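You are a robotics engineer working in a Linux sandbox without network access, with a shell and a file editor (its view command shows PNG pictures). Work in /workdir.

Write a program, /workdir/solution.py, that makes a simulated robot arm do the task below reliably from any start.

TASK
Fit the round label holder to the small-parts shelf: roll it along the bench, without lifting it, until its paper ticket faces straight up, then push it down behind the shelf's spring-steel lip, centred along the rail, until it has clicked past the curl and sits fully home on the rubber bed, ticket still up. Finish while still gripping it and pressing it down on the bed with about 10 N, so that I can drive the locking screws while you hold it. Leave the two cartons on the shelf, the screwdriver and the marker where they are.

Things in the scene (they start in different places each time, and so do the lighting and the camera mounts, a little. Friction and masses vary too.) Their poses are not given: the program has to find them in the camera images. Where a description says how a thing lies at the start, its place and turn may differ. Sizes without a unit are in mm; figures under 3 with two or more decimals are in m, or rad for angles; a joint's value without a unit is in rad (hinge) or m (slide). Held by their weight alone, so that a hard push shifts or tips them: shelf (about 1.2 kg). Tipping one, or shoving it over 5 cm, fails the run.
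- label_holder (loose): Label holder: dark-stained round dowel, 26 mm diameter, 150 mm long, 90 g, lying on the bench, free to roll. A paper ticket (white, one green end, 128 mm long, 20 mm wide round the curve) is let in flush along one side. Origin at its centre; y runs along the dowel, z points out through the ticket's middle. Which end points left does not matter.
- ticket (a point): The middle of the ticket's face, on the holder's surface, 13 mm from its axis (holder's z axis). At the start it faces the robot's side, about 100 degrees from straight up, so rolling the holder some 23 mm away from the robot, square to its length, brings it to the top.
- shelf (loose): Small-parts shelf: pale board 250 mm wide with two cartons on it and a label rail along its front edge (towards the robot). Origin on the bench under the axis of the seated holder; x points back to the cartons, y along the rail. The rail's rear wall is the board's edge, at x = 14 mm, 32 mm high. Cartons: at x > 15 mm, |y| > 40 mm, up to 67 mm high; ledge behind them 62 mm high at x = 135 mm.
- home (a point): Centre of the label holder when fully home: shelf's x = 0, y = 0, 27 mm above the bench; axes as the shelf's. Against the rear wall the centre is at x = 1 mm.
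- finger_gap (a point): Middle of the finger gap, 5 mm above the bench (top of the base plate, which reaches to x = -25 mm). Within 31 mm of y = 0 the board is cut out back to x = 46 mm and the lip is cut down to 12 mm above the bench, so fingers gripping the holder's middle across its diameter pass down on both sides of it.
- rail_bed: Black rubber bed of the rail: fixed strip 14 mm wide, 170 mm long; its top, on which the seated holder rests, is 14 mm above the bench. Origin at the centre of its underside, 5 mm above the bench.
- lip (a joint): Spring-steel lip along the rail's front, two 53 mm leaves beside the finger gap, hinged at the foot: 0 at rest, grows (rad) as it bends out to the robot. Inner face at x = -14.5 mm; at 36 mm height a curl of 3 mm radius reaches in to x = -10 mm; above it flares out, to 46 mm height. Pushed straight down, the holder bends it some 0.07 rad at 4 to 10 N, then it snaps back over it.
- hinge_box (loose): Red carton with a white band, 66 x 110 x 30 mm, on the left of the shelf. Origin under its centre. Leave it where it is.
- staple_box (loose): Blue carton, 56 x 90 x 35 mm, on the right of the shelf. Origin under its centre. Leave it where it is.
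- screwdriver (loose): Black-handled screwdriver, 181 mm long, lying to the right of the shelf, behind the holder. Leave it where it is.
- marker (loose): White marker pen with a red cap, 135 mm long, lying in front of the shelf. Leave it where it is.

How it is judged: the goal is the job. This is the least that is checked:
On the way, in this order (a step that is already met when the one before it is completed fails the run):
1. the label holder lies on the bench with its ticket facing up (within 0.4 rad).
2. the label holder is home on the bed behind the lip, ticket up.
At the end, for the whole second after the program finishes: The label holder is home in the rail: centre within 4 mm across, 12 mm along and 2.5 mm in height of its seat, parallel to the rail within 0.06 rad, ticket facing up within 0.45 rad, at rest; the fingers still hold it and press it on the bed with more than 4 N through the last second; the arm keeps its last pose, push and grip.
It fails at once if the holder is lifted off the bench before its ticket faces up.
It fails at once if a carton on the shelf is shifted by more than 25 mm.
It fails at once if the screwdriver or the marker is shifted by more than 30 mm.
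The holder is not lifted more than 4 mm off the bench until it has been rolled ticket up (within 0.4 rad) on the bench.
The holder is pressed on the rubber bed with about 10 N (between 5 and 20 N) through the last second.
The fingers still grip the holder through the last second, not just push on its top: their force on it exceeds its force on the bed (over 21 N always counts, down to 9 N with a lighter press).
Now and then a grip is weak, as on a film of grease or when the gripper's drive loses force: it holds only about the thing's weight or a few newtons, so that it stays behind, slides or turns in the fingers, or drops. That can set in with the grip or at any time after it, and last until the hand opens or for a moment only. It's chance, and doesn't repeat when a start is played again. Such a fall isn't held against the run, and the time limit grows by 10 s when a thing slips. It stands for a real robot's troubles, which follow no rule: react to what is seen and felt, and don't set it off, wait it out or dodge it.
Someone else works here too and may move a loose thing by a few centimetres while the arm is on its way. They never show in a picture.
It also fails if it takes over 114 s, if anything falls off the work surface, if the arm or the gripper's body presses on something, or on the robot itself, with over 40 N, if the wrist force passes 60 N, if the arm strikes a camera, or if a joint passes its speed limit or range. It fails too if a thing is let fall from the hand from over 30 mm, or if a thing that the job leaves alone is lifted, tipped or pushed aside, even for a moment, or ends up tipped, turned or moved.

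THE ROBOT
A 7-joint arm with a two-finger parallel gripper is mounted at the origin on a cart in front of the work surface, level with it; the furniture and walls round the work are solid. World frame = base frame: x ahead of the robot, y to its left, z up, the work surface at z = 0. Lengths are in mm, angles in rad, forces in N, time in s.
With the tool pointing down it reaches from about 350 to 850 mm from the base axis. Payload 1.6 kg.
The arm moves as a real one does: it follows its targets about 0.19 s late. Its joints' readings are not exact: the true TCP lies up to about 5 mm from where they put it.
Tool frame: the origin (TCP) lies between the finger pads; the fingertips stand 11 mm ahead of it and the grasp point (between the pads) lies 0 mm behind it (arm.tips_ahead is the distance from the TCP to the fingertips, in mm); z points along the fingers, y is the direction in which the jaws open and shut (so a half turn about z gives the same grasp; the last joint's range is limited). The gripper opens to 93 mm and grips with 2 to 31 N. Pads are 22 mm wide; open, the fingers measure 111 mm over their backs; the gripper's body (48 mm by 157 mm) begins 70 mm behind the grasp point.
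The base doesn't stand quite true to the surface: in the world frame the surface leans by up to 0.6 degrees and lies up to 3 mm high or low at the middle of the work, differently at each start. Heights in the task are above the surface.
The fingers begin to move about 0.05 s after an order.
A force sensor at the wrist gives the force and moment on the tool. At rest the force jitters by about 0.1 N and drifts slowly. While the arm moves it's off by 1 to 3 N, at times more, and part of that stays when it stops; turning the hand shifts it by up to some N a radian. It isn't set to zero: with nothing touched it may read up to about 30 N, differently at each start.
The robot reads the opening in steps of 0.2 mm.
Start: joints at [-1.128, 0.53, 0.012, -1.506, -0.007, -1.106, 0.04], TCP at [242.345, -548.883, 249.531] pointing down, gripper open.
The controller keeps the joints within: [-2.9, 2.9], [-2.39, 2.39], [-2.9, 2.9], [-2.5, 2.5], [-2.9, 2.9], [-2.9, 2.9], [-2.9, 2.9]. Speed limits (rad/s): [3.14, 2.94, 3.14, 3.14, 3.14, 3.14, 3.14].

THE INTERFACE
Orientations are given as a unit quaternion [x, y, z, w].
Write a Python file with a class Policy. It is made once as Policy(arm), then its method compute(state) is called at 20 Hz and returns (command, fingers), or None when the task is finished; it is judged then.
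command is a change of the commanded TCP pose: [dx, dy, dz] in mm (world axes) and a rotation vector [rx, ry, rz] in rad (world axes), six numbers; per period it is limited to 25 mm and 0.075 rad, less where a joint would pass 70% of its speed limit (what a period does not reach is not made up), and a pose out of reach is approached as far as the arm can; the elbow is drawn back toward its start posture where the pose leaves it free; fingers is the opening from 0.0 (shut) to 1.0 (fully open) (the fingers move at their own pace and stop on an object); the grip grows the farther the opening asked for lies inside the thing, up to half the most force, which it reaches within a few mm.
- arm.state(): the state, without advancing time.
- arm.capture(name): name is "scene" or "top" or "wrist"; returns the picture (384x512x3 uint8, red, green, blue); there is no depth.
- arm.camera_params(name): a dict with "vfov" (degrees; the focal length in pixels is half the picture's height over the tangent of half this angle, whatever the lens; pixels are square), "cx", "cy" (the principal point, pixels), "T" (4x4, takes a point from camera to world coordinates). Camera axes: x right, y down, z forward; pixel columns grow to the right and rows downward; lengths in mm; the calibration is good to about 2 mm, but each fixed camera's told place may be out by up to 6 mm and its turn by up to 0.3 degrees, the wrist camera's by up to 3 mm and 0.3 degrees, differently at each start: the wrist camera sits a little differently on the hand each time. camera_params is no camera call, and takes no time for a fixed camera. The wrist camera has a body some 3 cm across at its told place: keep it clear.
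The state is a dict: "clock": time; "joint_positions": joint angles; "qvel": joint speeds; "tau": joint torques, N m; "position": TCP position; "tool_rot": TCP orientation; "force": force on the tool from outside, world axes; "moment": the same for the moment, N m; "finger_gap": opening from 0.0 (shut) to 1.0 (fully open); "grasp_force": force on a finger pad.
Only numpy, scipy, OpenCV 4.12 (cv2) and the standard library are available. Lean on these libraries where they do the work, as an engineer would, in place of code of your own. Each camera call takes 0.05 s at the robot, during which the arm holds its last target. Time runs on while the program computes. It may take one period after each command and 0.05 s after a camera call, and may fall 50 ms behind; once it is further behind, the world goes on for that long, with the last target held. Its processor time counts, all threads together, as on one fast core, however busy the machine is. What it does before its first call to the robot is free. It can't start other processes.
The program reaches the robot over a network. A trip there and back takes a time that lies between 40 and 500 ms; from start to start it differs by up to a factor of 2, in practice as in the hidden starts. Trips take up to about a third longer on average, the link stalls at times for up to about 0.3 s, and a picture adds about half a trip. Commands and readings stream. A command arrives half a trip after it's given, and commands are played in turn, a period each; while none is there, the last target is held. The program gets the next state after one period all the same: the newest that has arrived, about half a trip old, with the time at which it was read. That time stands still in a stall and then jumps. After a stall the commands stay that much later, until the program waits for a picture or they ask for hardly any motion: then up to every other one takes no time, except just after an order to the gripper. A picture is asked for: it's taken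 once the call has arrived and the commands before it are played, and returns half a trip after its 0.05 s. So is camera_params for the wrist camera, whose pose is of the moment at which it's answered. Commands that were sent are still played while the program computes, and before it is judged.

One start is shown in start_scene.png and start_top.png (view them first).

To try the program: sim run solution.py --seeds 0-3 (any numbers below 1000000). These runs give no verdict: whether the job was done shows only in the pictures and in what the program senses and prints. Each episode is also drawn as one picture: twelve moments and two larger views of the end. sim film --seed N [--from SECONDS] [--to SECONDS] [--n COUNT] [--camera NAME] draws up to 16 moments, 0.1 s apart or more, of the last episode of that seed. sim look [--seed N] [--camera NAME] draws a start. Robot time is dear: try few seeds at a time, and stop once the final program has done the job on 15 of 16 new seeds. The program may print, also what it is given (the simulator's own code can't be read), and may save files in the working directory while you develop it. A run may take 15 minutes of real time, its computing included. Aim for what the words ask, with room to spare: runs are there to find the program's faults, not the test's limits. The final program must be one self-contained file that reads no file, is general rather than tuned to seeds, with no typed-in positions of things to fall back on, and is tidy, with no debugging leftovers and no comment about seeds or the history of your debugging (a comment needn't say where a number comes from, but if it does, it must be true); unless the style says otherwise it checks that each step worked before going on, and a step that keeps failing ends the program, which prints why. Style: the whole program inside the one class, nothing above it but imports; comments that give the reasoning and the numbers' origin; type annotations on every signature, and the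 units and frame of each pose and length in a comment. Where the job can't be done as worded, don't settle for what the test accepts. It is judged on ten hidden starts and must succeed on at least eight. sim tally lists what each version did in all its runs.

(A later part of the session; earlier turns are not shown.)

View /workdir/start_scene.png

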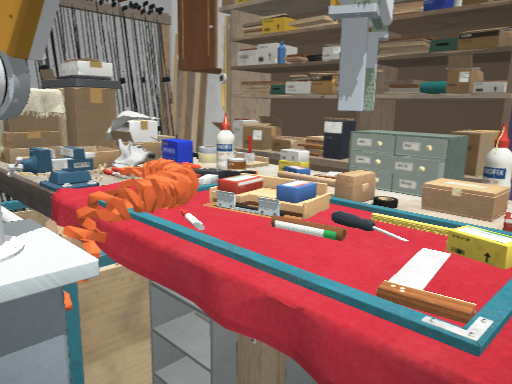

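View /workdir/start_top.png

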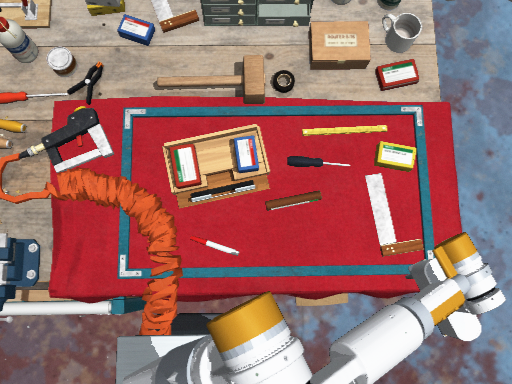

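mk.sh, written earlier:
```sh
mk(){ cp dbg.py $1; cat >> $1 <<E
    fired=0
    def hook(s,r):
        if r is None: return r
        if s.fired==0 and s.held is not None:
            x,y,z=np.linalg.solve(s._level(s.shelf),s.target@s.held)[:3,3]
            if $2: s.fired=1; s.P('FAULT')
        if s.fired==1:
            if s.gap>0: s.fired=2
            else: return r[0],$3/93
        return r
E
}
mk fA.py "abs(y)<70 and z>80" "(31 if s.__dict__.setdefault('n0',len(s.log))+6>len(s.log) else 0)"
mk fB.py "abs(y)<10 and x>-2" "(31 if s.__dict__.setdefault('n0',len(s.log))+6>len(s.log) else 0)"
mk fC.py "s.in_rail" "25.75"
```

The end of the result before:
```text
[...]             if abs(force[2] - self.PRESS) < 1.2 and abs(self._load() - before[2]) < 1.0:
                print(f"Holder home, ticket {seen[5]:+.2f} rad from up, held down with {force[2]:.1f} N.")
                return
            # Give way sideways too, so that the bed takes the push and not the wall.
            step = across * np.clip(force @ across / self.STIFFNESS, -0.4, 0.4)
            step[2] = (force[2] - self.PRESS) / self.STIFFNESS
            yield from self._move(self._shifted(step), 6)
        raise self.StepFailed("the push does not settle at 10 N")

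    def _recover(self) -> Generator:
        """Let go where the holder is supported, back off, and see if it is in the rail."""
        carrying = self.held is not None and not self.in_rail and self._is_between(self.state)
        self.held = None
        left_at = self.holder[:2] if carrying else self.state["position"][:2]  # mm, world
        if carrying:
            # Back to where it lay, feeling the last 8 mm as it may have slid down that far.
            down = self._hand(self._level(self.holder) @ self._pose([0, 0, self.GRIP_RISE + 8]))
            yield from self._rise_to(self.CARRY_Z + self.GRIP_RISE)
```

```bash
cd /workdir; python3 - <<'E'
from ed import edit
edit([("[1.03, 1.015, 1.03]","[1.03, 1.01, 1.03]"),
("# from here it hides neither the bed nor the plate's edge","# here it is seen against the cloth and does not hide the bed"),
("# trims running that left the push well short","# trims in a row that left the push well short")])
E
cat > ends.py <<'E'
import sys,glob,cv2,numpy as np,os
I=[]
for s in sys.argv[1:]:
    f=max(glob.glob(f'pics/film_*_{s}.png'),key=os.path.getmtime); a=cv2.imread(f)[675:]
    a=np.hstack([a[:,150:450],a[:,680:1130]]); cv2.putText(a,s,(5,440),0,1,(0,255,255),2); I.append(a)
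cv2.imwrite('m.png',np.vstack([np.hstack(I[i:i+2]) for i in range(0,len(I),2)]))
E
sim run solution.py --seeds 100-103; python3 ends.py 100 101 102 103
```

View /workdir/m.png

```text
seed 100: ran (46.61 s, 1.53 s of it while the program computed)
  peaks (forces smoothed over 0.04 s; joint_speed as a share of its limit): {'wrist_N': 13.05, 'joint_speed': 0.3}
  printed:
    Holder home, ticket +0.04 rad from up, held down with 9.9 N.
seed 101: ran (64.23 s, 1.75 s of it while the program computed)
  peaks (forces smoothed over 0.04 s; joint_speed as a share of its limit): {'wrist_N': 14.56, 'joint_speed': 0.3}
  printed:
    Attempt 1 failed at 33 s: the fingers got no firm grip on the holder.
    Holder home, ticket -0.14 rad from up, held down with 9.5 N.
seed 102: ran (47.9 s, 1.64 s of it while the program computed)
  peaks (forces smoothed over 0.04 s; joint_speed as a share of its limit): {'wrist_N': 13.12, 'joint_speed': 0.3}; upsets: ['label_holder was moved 26 mm at 3.3 s']
  printed:
    Holder home, ticket -0.07 rad from up, held down with 9.1 N.
seed 103: ran (43.22 s, 1.58 s of it while the program computed)
  peaks (forces smoothed over 0.04 s; joint_speed as a share of its limit): {'wrist_N': 11.24, 'joint_speed': 0.3}; upsets: ['label_holder was moved 18 mm at 2.6 s']
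  printed:
    Holder home, ticket -0.13 rad from up, held down with 9.8 N.
seed 100 drawn, picture: /workdir/pics/film_18_100.png
seed 101 drawn, picture: /workdir/pics/film_18_101.png
seed 102 drawn, picture: /workdir/pics/film_18_102.png
seed 103 drawn, picture: /workdir/pics/film_18_103.png
4 run
```

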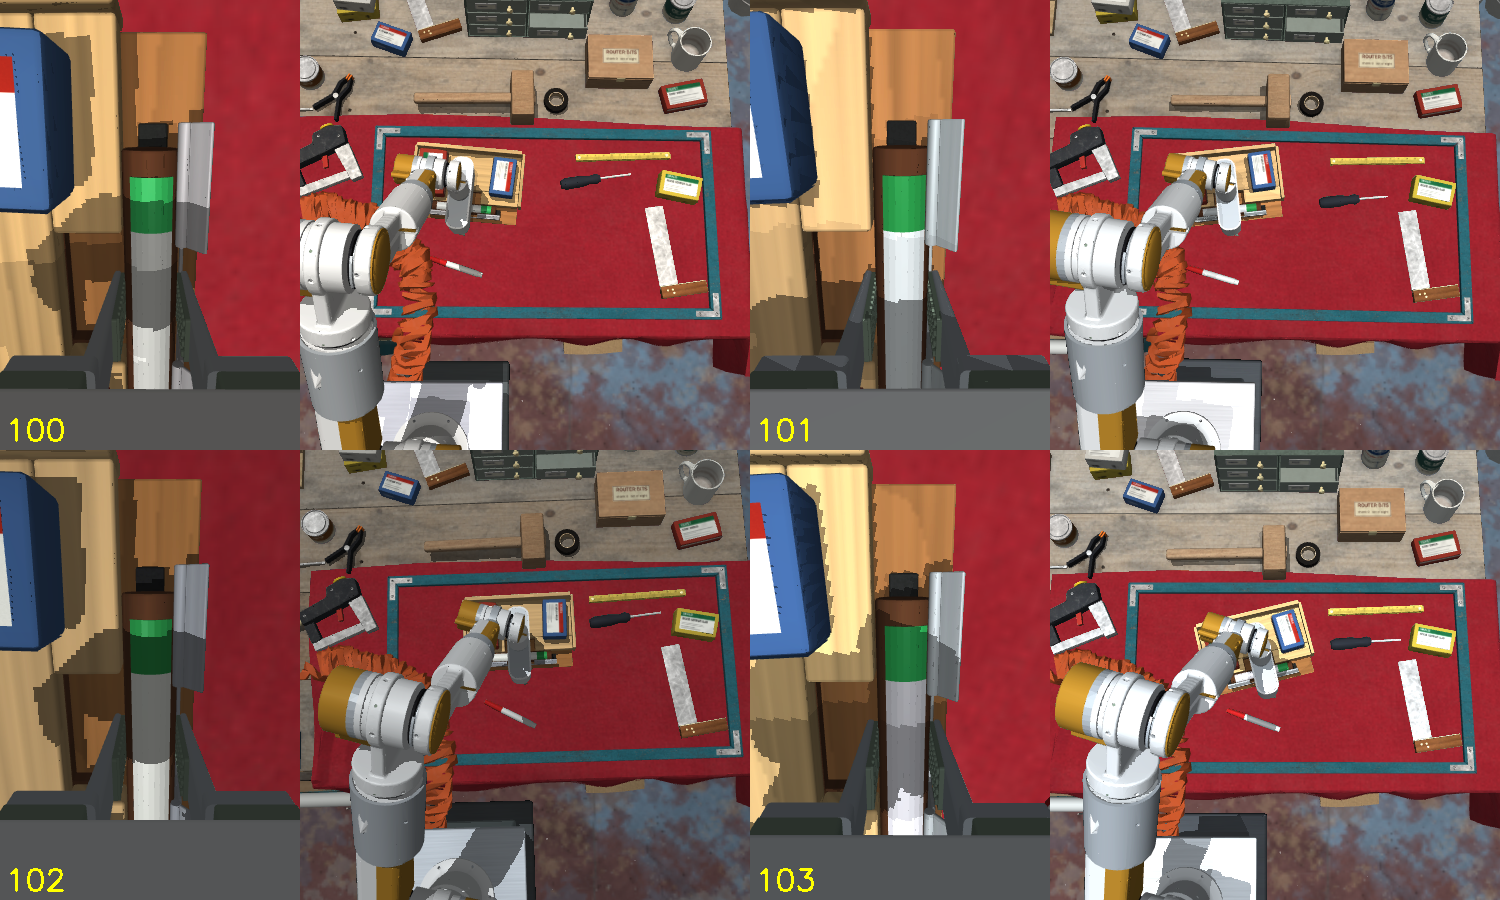

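```bash
cd /workdir; echo 'mk fD.py "s.in_rail and z<42" "26.05"' >> mk.sh; bash mk.sh; cat >> fD.py <<'E'
    def _survey(s):
        yield from super()._survey()
        s.shelf[:2]+=[38,15]
E
sim run fD.py --seeds 9
```

```text
seed 9: stopped at 114.01 s: out of time (114.01 s, 4.78 s of it while the program computed)
  peaks (forces smoothed over 0.04 s; joint_speed as a share of its limit): {'wrist_N': 8.33, 'joint_speed': 0.38}; upsets: ['label_holder was moved 22 mm at 3.7 s']
  printed:
    d/r91088733.pkl
    6.2   _calibrate [-1.779  1.453 -1.139 -0.     0.     0.   ] d [-1.8  1.5 -1.1] [0.8 0.8 1.  1. ]
    6.2   _fit_holder [ 416.392 -321.98    13.072    0.566    0.      -0.   ] d [ 0.3 -0.9  0.1] [1. 1. 1. 1.]
    6.2   ticket -1.61
    8.4   _calibrate [-0.469  0.772 -3.926 -0.     0.     0.   ] d [-0.5  0.8 -3.9] [1. 1. 1. 1.]
    8.4   _fit_holder [ 416.005 -323.206   10.726    0.569    0.      -0.   ] d [-0.4  1.8 -2.3] [1. 1. 1. 1.]
    8.4   ticket -1.70
    12.7 touch True load 2.2 dz -0.15
    17.3   _calibrate [-0.519  0.74  -3.744  0.    -0.    -0.   ] d [-0.5  0.7 -3.7] [0.8 1.  0.8 1. ]
    17.3   _fit_holder [ 425.519 -316.771    9.698    0.57    -0.      -0.   ] d [ 0.2  0.5 -1. ] [0.8 0.9 1.  1. ]
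    17.3   ticket -0.86
    20.4 touch True load 2.8 dz 0.76
    26.4   _calibrate [-0.911  0.709 -2.942 -0.     0.     0.   ] d [-0.9  0.7 -2.9] [1. 1. 1. 1.]
    26.4   _fit_holder [ 435.584 -312.177   10.333    0.561    0.       0.   ] d [ 3.7 -4.4  0.6] [1.  0.8 1.  1. ]
    26.4   ticket -0.04
    33.6   _fit_shelf [531.796 -55.765   0.042   0.085   0.      0.   ] d [2.7 1.3 0. ] [1.  0.  0.3]
    35.6   _fit_shelf [522.972 -57.342   0.038   0.202   0.      0.   ] d [ 0.4 -1.3  0. ] [1. 0. 1.]
    37.7   _fit_shelf [523.272 -62.544   0.255   0.203   0.     -0.   ] d [-1.8  1.5  0.3] [0. 1. 1.]
    39.6   _fit_shelf [524.288 -57.848  -6.38    0.203  -0.     -0.   ] d [-0.3  5.2 -6.4] [0.6 0.6 1. ]
    Attempt 1 failed at 40 s: the wrist camera cannot place the shelf.
    47.1 touch True load 3.4 dz -21.20
    49.6   _calibrate [-0.889  0.71  -2.98  -0.     0.     0.   ] d [-0.9  0.7 -3. ] [1. 1. 1. 1.]
    49.6   _fit_holder [ 436.007 -312.284   10.277    0.564   -0.       0.   ] d [ 3.4 -3.1 -0.1] [1.  0.8 1.  1. ]
    49.6   ticket -0.04
    56.4   _fit_shelf [524.422 -57.598  -6.591   0.203  -0.     -0.   ] d [ 0.1  0.3 -0.2] [1. 1. 1.]
    56.4   _fit_holder [467.751 -68.708  79.086   0.2    -0.045  -0.   ] d [ 0.2  0.8 -2.6] [0.3 0.4 1.  0. ]
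    56.4   ticket -0.04
    59.2   _check_shelf [524.037 -57.326  -6.591   0.203  -0.     -0.   ] d [-0.4  0.3  0. ] [1. 1. 1.]
    61.2 FAULT
    68.7 touch False load -0.2 dz -4.02
    Attempt 2 failed at 69 s: the fingers slide on the holder instead of seating it.
    71.4   _check_shelf [523.967 -57.327  -6.591   0.203  -0.     -0.   ] d [-0.1 -0.   0. ] [1. 1. 1.]
    71.4   ticket 0.70
    71.4   _find_in_rail [524.196 -56.944  26.218   0.196   0.      0.703] d [-0.1  0.3  5.8] [1. 1. 1.]
    71.4   ticket 0.53
    71.4   _find_in_rail [525.47  -56.66   25.101   0.199   0.      0.601] d [-1.2  0.1 -6.9] [1. 1. 1. 1.]
    81.4   _calibrate [-0.    -6.169 -0.634  0.     0.    -0.   ] d [-0.  -6.2 -0.6] [0.2 0.  0.  0. ]
    81.4   _fit_holder [617.827 258.795  15.003   0.334  -0.001   0.   ] d [-2.2  0.9  2. ] [0.3 0.5 1.  1. ]
    81.4   ticket 0.13
    85.2   _calibrate [-0.985  0.721 -2.832  0.    -0.     0.   ] d [-1.   0.7 -2.8] [1. 1. 1. 1.]
    85.2   _fit_holder [693.764 220.482  14.972  -1.148   0.      0.   ] d [ 3.9 -2.3 -0. ] [0.  0.7 1.  0. ]
    85.2   ticket 0.07
    88.8   _calibrate [-1.541  0.425 -0.603 -0.     0.     0.   ] d [-1.5  0.4 -0.6] [1.  1.  0.  0.8]
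    88.8   _fit_holder [617.171 254.941  13.085   0.343  -0.      0.   ] d [-1.6  1.5 -1.9] [0.3 0.6 1.  1. ]
    88.8   ticket 0.08
    92.2   _calibrate [-0.989  0.708 -2.846 -0.    -0.     0.   ] d [-1.   0.7 -2.8] [1. 1. 1. 1.]
    92.2   _fit_holder [693.618 219.615  13.077  -1.146   0.      0.   ] d [ 1.4 -5.3 -0. ] [0.  0.7 1.  0. ]
    92.2   ticket 0.10
    95.9   _calibrate [-1.743  0.425 -0.674 -0.     0.     0.   ] d [-1.7  0.4 -0.7] [1.  1.  0.  0.8]
    95.9   _fit_holder [617.029 255.105  12.564   0.342  -0.      0.   ] d [-1.6 -0.5 -0.5] [0.4 0.6 1.  1. ]
    95.9   ticket 0.09
    Attempt 3 failed at 96 s: the wrist camera cannot place the holder.
    108.6   _calibrate [ 0.    -6.231 -0.636  0.     0.    -0.   ] d [ 0.  -6.2 -0.6] [0.2 0.  0.  0. ]
    108.6   _fit_holder [617.811 258.857  14.972   0.335  -0.      0.   ] d [-2.2  1.   2. ] [0.4 0.5 1.  1. ]
    108.6   ticket 0.13
    112.3   _calibrate [-0.987  0.702 -2.84   0.    -0.     0.   ] d [-1.   0.7 -2.8] [1. 1. 1. 1.]
    112.3   _fit_holder [693.779 220.348  14.941  -1.15    0.      0.   ] d [ 4.  -2.5 -0. ] [0.  0.7 1.  0. ]
    112.3   ticket 0.07
seed 9 drawn, picture: /workdir/pics/film_19_9.png
1 run
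```

```bash
cd /workdir; python3 - <<'E'
import pickle
a=pickle.load(open('d/r91088733.pkl','rb'))[1]
print([p[0] for p in a])
pickle.dump(([],a[1:3]+a[4:14]),open('d/x.pkl','wb'))
E
python3 show.py d/x.pkl; sed -n 345,640p solution.py
```

View /workdir/m.png

```text
['0.2', '6.2', '8.4', '17.3', '26.4', '33.6', '35.6', '37.7', '39.6', '49.6', '56.4', '59.2', '71.4', '74.4', '81.4', '85.2', '88.8', '92.2']
            yield from self._rise_to(self.CARRY_Z + self.GRIP_RISE)
            yield from self._travel(down)
            yield from self._settle()
            self.tare = self._force()
            yield from self._touch(9.0, 1.5, 1.0)
        self.gap = self.GRIP_GAP
        yield from self._wait(0.5)
        self.in_rail = False
        if np.linalg.norm(left_at - self.shelf[:2]) < -self.STAND_OFF_X - 10:
            height = self.PERCH[2] + self.LOOK_RISE  # mm, TCP in the shelf frame
            yield from self._rise_to(height)
            yield from self._move(self._hand(self._level(self.shelf) @ self._pose([0, 0, height])))
            seen = self._find_in_rail((yield from self._look()))
            if seen is not None:
                self.holder, self.in_rail = seen, True
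                return
        if np.linalg.norm(left_at - self.holder[:2]) > 40:  # mm: lost on the way
            yield from self._survey()

    # ------------------------------------------------------------------ motion and touch

    def _command(self, pose: np.ndarray) -> np.ndarray:
        """The command that takes the TCP's target to `pose`; notices a lost holder."""
        if self.held is not None and not self._is_between(self.state):
            raise self.StepFailed("the holder has left the fingers")
        turn = Rotation.from_matrix(pose[:3, :3] @ self.target[:3, :3].T).as_rotvec()
        command = np.r_[pose[:3, 3] - self.target[:3, 3], turn]
        self.target = pose
        return command

    def _move(self, goal: np.ndarray, speed: float = 350.0) -> Generator:
        """Take the TCP straight to the pose `goal`, at up to `speed` mm/s."""
        start = self.target
        shift = goal[:3, 3] - start[:3, 3]
        turn = Rotation.from_matrix(goal[:3, :3] @ start[:3, :3].T).as_rotvec()
        length, angle = np.linalg.norm(shift), np.linalg.norm(turn)
        # A half cosine, held to 1.2 rad/s (commands are clipped at 1.5) and to gentle
        # accelerations of 800 mm/s2 and 5 rad/s2.
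        duration = max(np.pi / 2 * max(length / speed, angle / 1.2),
                       np.pi * np.sqrt(max(length / 800, angle / 5) / 2))
        for phase in np.linspace(0, np.pi, int(duration / self.PERIOD) + 2)[1:]:
            share = (1 - np.cos(phase)) / 2
            pose = np.eye(4)
            pose[:3, :3] = Rotation.from_rotvec(share * turn).as_matrix() @ start[:3, :3]
            pose[:3, 3] = start[:3, 3] + share * shift
            yield self._command(pose)

    def _travel(self, goal: np.ndarray) -> Generator:
        """Move to the TCP pose `goal`; if coming from above the cartons, stay there till over it."""
        if self.target[2, 3] > self.CARRY_Z:
            over = goal.copy()
            over[2, 3] = self.CARRY_Z + self.GRIP_RISE
            yield from self._move(over)
        yield from self._move(goal, 150)

    def _rise_to(self, height: float) -> Generator:
        """Raise the TCP to at least `height` mm (world)."""
        yield from self._move(self._shifted([0, 0, max(height - self.target[2, 3], 0)]), 150)

    def _wait(self, seconds: float) -> Generator:
        for _ in range(round(seconds / self.PERIOD)):
            yield self._command(self.target)

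    def _settle(self) -> Generator:
        """Wait, 3 s at most, until the readings show the arm at rest at its target."""
        for _ in range(60):
            yield from self._wait(self.PERIOD)
            old, new = self.recent[-4], self.state
            # At rest it reads about 0.5 mm off its target. A stalled clock proves nothing.
            near = np.linalg.norm(new["position"] - self.target[:3, 3]) < 2.0
            drift = np.linalg.norm(new["position"] - old["position"])
            if near and drift < 1.5 * (new["clock"] - old["clock"]):  # mm/s
                return

    def _touch(self, depth: float, trigger: float, force: float) -> Generator:
        """Feel up to `depth` mm down for `trigger` N; then push with about `force` N and return True."""
        floor = self.target[2, 3] - depth
        # The force is known up to a second late, so 2 mm/s overshoots by some 12 N. The
        # extra 1.2 s lets the readings catch up with the last command.
        for _ in range(round((depth / 2 + 1.2) / self.PERIOD)):
            load = self._load()
            if load > trigger:
                height = self.state["position"][2] + (load - force) / self.STIFFNESS
                yield self._command(self._shifted([0, 0, height - self.target[2, 3]]))
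                return True
            yield self._command(self._shifted([0, 0, max(-2 * self.PERIOD, floor - self.target[2, 3])]))
        return False

    def _force(self) -> np.ndarray:
        """Wrist force averaged over 0.3 s: N, world axes, not tared."""
        return np.mean([state["force"] for state in self.recent], axis=0)

    def _load(self) -> float:
        """The newest upward contact force on the tool, N."""
        return self.state["force"][2] - self.tare[2]

    def _is_between(self, state: dict) -> bool:
        """Whether the jaws stand at the holder's diameter, give or take 4 mm."""
        return abs(state["finger_gap"] * self.FULL_GAP - 2 * self.RADIUS) < 4

    def _is_firm(self, state: dict) -> bool:
        """Whether they also squeeze it with most of the 15.5 N that shutting them gives."""
        return self._is_between(state) and state["grasp_force"] > 11

    # ------------------------------------------------------------------ frames

    @staticmethod
    def _pose(place: Sequence[float]) -> np.ndarray:
        """The pose of a place; numbers left off its end are zero."""
        place = np.r_[place, np.zeros(6 - len(place))]
        pose = np.eye(4)
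        pose[:3, :3] = Rotation.from_euler("ZXY", place[3:]).as_matrix()
        pose[:3, 3] = place[:3]
        return pose

    @staticmethod
    def _place(pose: np.ndarray) -> np.ndarray:
        """The place of a pose."""
        return np.r_[pose[:3, 3], Rotation.from_matrix(pose[:3, :3]).as_euler("ZXY")]

    def _level(self, place: np.ndarray) -> np.ndarray:
        """The pose of a place without its pitch and roll."""
        return self._pose(place[:4])

    def _hand(self, frame: np.ndarray) -> np.ndarray:
        """The TCP pose at the pose `frame`: down its z, jaws along its x, camera at its -y."""
        return frame @ self._pose([0, 0, 0, -np.pi / 2, np.pi])

    def _tool(self) -> np.ndarray:
        """The TCP pose as last read."""
        pose = self._pose(self.state["position"])
        pose[:3, :3] = Rotation.from_quat(self.state["tool_rot"]).as_matrix()
        return pose

    def _shifted(self, shift: Sequence[float]) -> np.ndarray:
        """The TCP's target pose moved by `shift` (mm, world axes)."""
        return self._pose(shift) @ self.target

    def _over_rail(self, x: float, z: float) -> np.ndarray:
        """The TCP pose that holds the holder along the rail at (x, 0, z), mm in the shelf frame."""
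        return self._level(self.shelf) @ self._pose([x, 0, z]) @ np.linalg.inv(self.held)

    def _height(self, tool: np.ndarray) -> float:
        """The held holder's z (mm, shelf frame) for the TCP pose `tool`, if it has not slid."""
        return (tool @ self.held)[2, 3] - self.shelf[2]

    # ------------------------------------------------------------------ vision

    def _look(self) -> Generator:
        """Come to rest, touching nothing, and return a wrist view."""
        yield from self._settle()
        view = self._wrist_view()
        # Commands are changes, so counting them from the read pose cancels the arm's sag.
        self.target = self._tool()
        return view

    def _wrist_view(self) -> SimpleNamespace:
        picture = self.arm.capture("wrist")
        self.state = self.arm.state()
        return self._view(picture, self.lens, self._tool() @ self.mount)

    def _view(self, picture: np.ndarray, lens: dict, pose: np.ndarray) -> SimpleNamespace:
        """A picture with its colour classes, camera matrix (pixels) and camera pose."""
        # The hand throws hard shadows, so the classes go mostly by hue and saturation.
        # Sampled in OpenCV's HSV: cloth (178, 207), holder and plate (12, 165), board
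        # (17, 108); the bed's sheen reaches saturation 90 and value 65; the ticket's
        # value falls to 80 in the shade.
        hue, sat, val = cv2.split(cv2.cvtColor(picture, cv2.COLOR_RGB2HSV))
        red, green, blue = cv2.split(np.float32(picture))
        chroma = val * (sat / np.float32(255))
        black = (val < 100) & ((sat < 110) | (chroma < 10))
        cloth = ((hue > 168) | (hue < 3)) & (sat > 130) & ~black
        wood = (hue > 4) & (hue < 27) & (sat > 60) & ~black
        paper = ((sat < 55) | ((hue > 45) & (hue < 85))) & (val > 50)
        masks = np.float32([cloth, wood, paper, black, wood | paper, ~paper, sat < 115, sat >= 115])
        # For each class that can lie outside an edge, the measure that sets it off. The
        # cloth's is zero on both wood and paper, so the ticket's edge can't pass for it.
        contrast = {self.CLOTH: np.maximum(red - 1.7 * green, 0), self.WOOD: red - blue,
                    self.NOT_PAPER: green, self.VIVID: chroma}
        focal = picture.shape[0] / 2 / np.tan(np.radians(lens["vfov"]) / 2)
        matrix = np.array([[focal, 0, lens["cx"]], [0, focal, lens["cy"]], [0, 0, 1]])
        return SimpleNamespace(contrast=contrast, masks=masks, matrix=matrix, pose=pose)

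    @staticmethod
    def _project(view: SimpleNamespace, frame: np.ndarray, points: np.ndarray) -> np.ndarray:
        """The pixels (column, row) of `points`, given in mm in the frame of the pose `frame`."""
        to_camera = np.linalg.solve(view.pose, frame)
        rays = (points @ to_camera[:3, :3].T + to_camera[:3, 3]) @ view.matrix.T
        return rays[..., :2] / rays[..., 2:]

    @staticmethod
    def _sample(image: np.ndarray, pixels: np.ndarray) -> np.ndarray:
        """The image at a 2-D array of pixels (column, row); zero outside it."""
        return cv2.remap(image, np.ascontiguousarray(pixels, np.float32), None, cv2.INTER_LINEAR)

    def _search(self, view: SimpleNamespace, plan: tuple, middle: np.ndarray, reach: float,
                yaw: float, swing: float) -> np.ndarray | None:
        """The level place that best matches `plan`, or None if none is good.

        It lies at the height of `middle` (mm, world), within `reach` mm of it each way
        and within `swing` rad of `yaw`.
        """
        cell = 3.0  # mm, about a pixel of the top camera
        half = int(np.abs(np.array(plan)[:, 2:]).max() / cell) + 2
        span = int(reach / cell)
        ticks = cell * np.arange(-span - half, span + half + 1)
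        grid = np.stack(np.meshgrid(ticks, ticks, [0.0], indexing="ij"), axis=-1)[:, :, 0]
        pixels = self._project(view, self._pose(middle), grid)
        classes = sorted({row[0] for row in plan})
        flat = np.dstack([self._sample(view.masks[c], pixels) for c in classes])
        best, place = 0.55, None  # true matches score 0.8 and more, even partly hidden
        for angle in yaw + np.arange(-swing, swing, 0.06):  # rad: 2 mm out at the holder's ends
            local = grid[span:-span, span:-span] @ self._pose([0, 0, 0, angle])[:3, :3]
            x, y = local[..., 0], local[..., 1]
            template = np.zeros(x.shape + (len(classes),), np.float32)
            for colour, weight, x0, x1, y0, y1 in plan:
                inside = (x >= x0) & (x <= x1) & (y >= y0) & (y <= y1)
                template[inside, classes.index(colour)] = weight / inside.sum()
            _, score, _, (j, i) = cv2.minMaxLoc(cv2.matchTemplate(flat, template, cv2.TM_CCORR))
            if score > best:
                best, place = score, np.r_[middle + grid[i + half, j + half], angle, 0, 0]
        return place

    def _search_shelf(self, view: SimpleNamespace, middle: np.ndarray,
                      reach: float) -> np.ndarray | None:
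        """The shelf's rough place, within `reach` mm of `middle` (mm, world, at the bed's top)."""
        # Its rail faces the robot, so 0.7 rad each way is ample.
        place = self._search(view, self.SHELF_PLAN, middle, reach, 0.0, 0.7)
        return None if place is None else place - [0, 0, self.RADIUS, 0, 0, 0]

    def _match_edge(self, view: SimpleNamespace, frame: np.ndarray, edge: tuple,
                    reach: float) -> tuple[np.ndarray, float]:
        """Look for a model edge within `reach` pixels of where the pose `frame` puts it.

        An edge is (one end, other end, outward direction, class inside, class outside),
        in mm in that frame. Returns a row for each match (model point, pixel found, unit
        normal in the picture) and the share of the edge that was found.
        """
        first, last, outward, inside, outside = edge
        points = np.linspace(first, last, max(5, int(np.linalg.norm(np.subtract(last, first)) / 5)))
        pixels = self._project(view, frame, points)
        along = pixels[-1] - pixels[0]
        normal = np.array([along[1], -along[0]]) / np.linalg.norm(along)
        normal *= np.sign(normal @ (self._project(view, frame, points[0] + outward) - pixels[0]))
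        # Profiles across the edge in steps of 0.1 pixel. Edges blur over 2 pixels each
        # way, so the classes are read that far off, and the steepest change lies between.
        offsets = np.arange(-reach - 2, reach + 2.05, 0.1)
        lines = pixels[:, None] + offsets[:, None] * normal
        slope = gaussian_filter1d(self._sample(view.contrast[outside], lines), 6, axis=1, order=1)
        fits = ((self._sample(view.masks[inside], lines)[:, :-40] > 0.5)
                & (self._sample(view.masks[outside], lines)[:, 40:] > 0.5))
        strength = np.abs(slope)[:, 20:-20] * fits
        found = pixels + offsets[20 + strength.argmax(axis=1), None] * normal
        good = fits.any(axis=1)
        return np.c_[points, found, np.tile(normal, (len(points), 1))][good], good.mean()

    def _fit(self, view: SimpleNamespace, edges: list, guess: np.ndarray,
             spread: Sequence[float], reach: float) -> tuple[np.ndarray, np.ndarray]:
        """The place that lays `edges` on the picture, and the share found of each edge.

        `spread` is how far the place `guess` may be out (mm along its own levelled axes,
        then rad), and `reach` how many pixels that may come to.
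        """
        scale = np.diag(np.array(spread, float))
        scale[:3] = self._level(guess)[:3, :3] @ scale[:3]

        def misfit(change: np.ndarray, matches: np.ndarray) -> np.ndarray:
            pixels = self._project(view, self._pose(guess + scale @ change), matches[:, :3])
            return np.r_[((pixels - matches[:, 3:5]) * matches[:, 5:]).sum(axis=1), 0.5 * change]

        change = np.zeros(6)
        for window in (reach, reach / 2, 1.5):
            frame = self._pose(guess + scale @ change)
            rows, shares = zip(*(self._match_edge(view, frame, edge, window) for edge in edges))
            change = least_squares(misfit, change, args=(np.vstack(rows),), loss="soft_l1",
                                   f_scale=0.5, max_nfev=15).x
        return guess + scale @ change, np.array(shares)

    def _calibrate(self, view: SimpleNamespace) -> None:
        """Correct the wrist camera's told place by the clearest view yet of the open fingers."""
        tip, edges = self.arm.tips_ahead, []
        for side in (-1, 1):
            # The end of each 22 mm pad and its corner nearest the camera, mm in the tool frame.
            y = side * self.state["finger_gap"] * self.FULL_GAP / 2
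            edges += [([-7, y, tip], [7, y, tip], [0, -side, 0], self.DULL, self.VIVID),
                      ([11, y + side, tip], [11, y + 3 * side, tip], [1, 0, 0], self.DULL, self.VIVID)]
        in_tool = SimpleNamespace(**{**vars(view), "pose": self.told_mount})
        error, shares = self._fit(in_tool, edges, np.zeros(6), [3, 3, 3, 1e-4, 1e-4, 1e-4], 10)
        if shares.min() >= self.mount_share:
            self.mount, self.mount_share = self._pose(-error[:3]) @ self.told_mount, shares.min()
            view.pose = self._tool() @ self.mount

    def _fit_shelf(self, view: SimpleNamespace, guess: np.ndarray) -> np.ndarray | None:
        """The shelf's place, near the place `guess`, from a view of the whole bed; or None."""
        # The bed's ends and rear edge, mm in the shelf frame. The lip hides its front edge,
        # and folds of the cloth may hide the base plate's.
```

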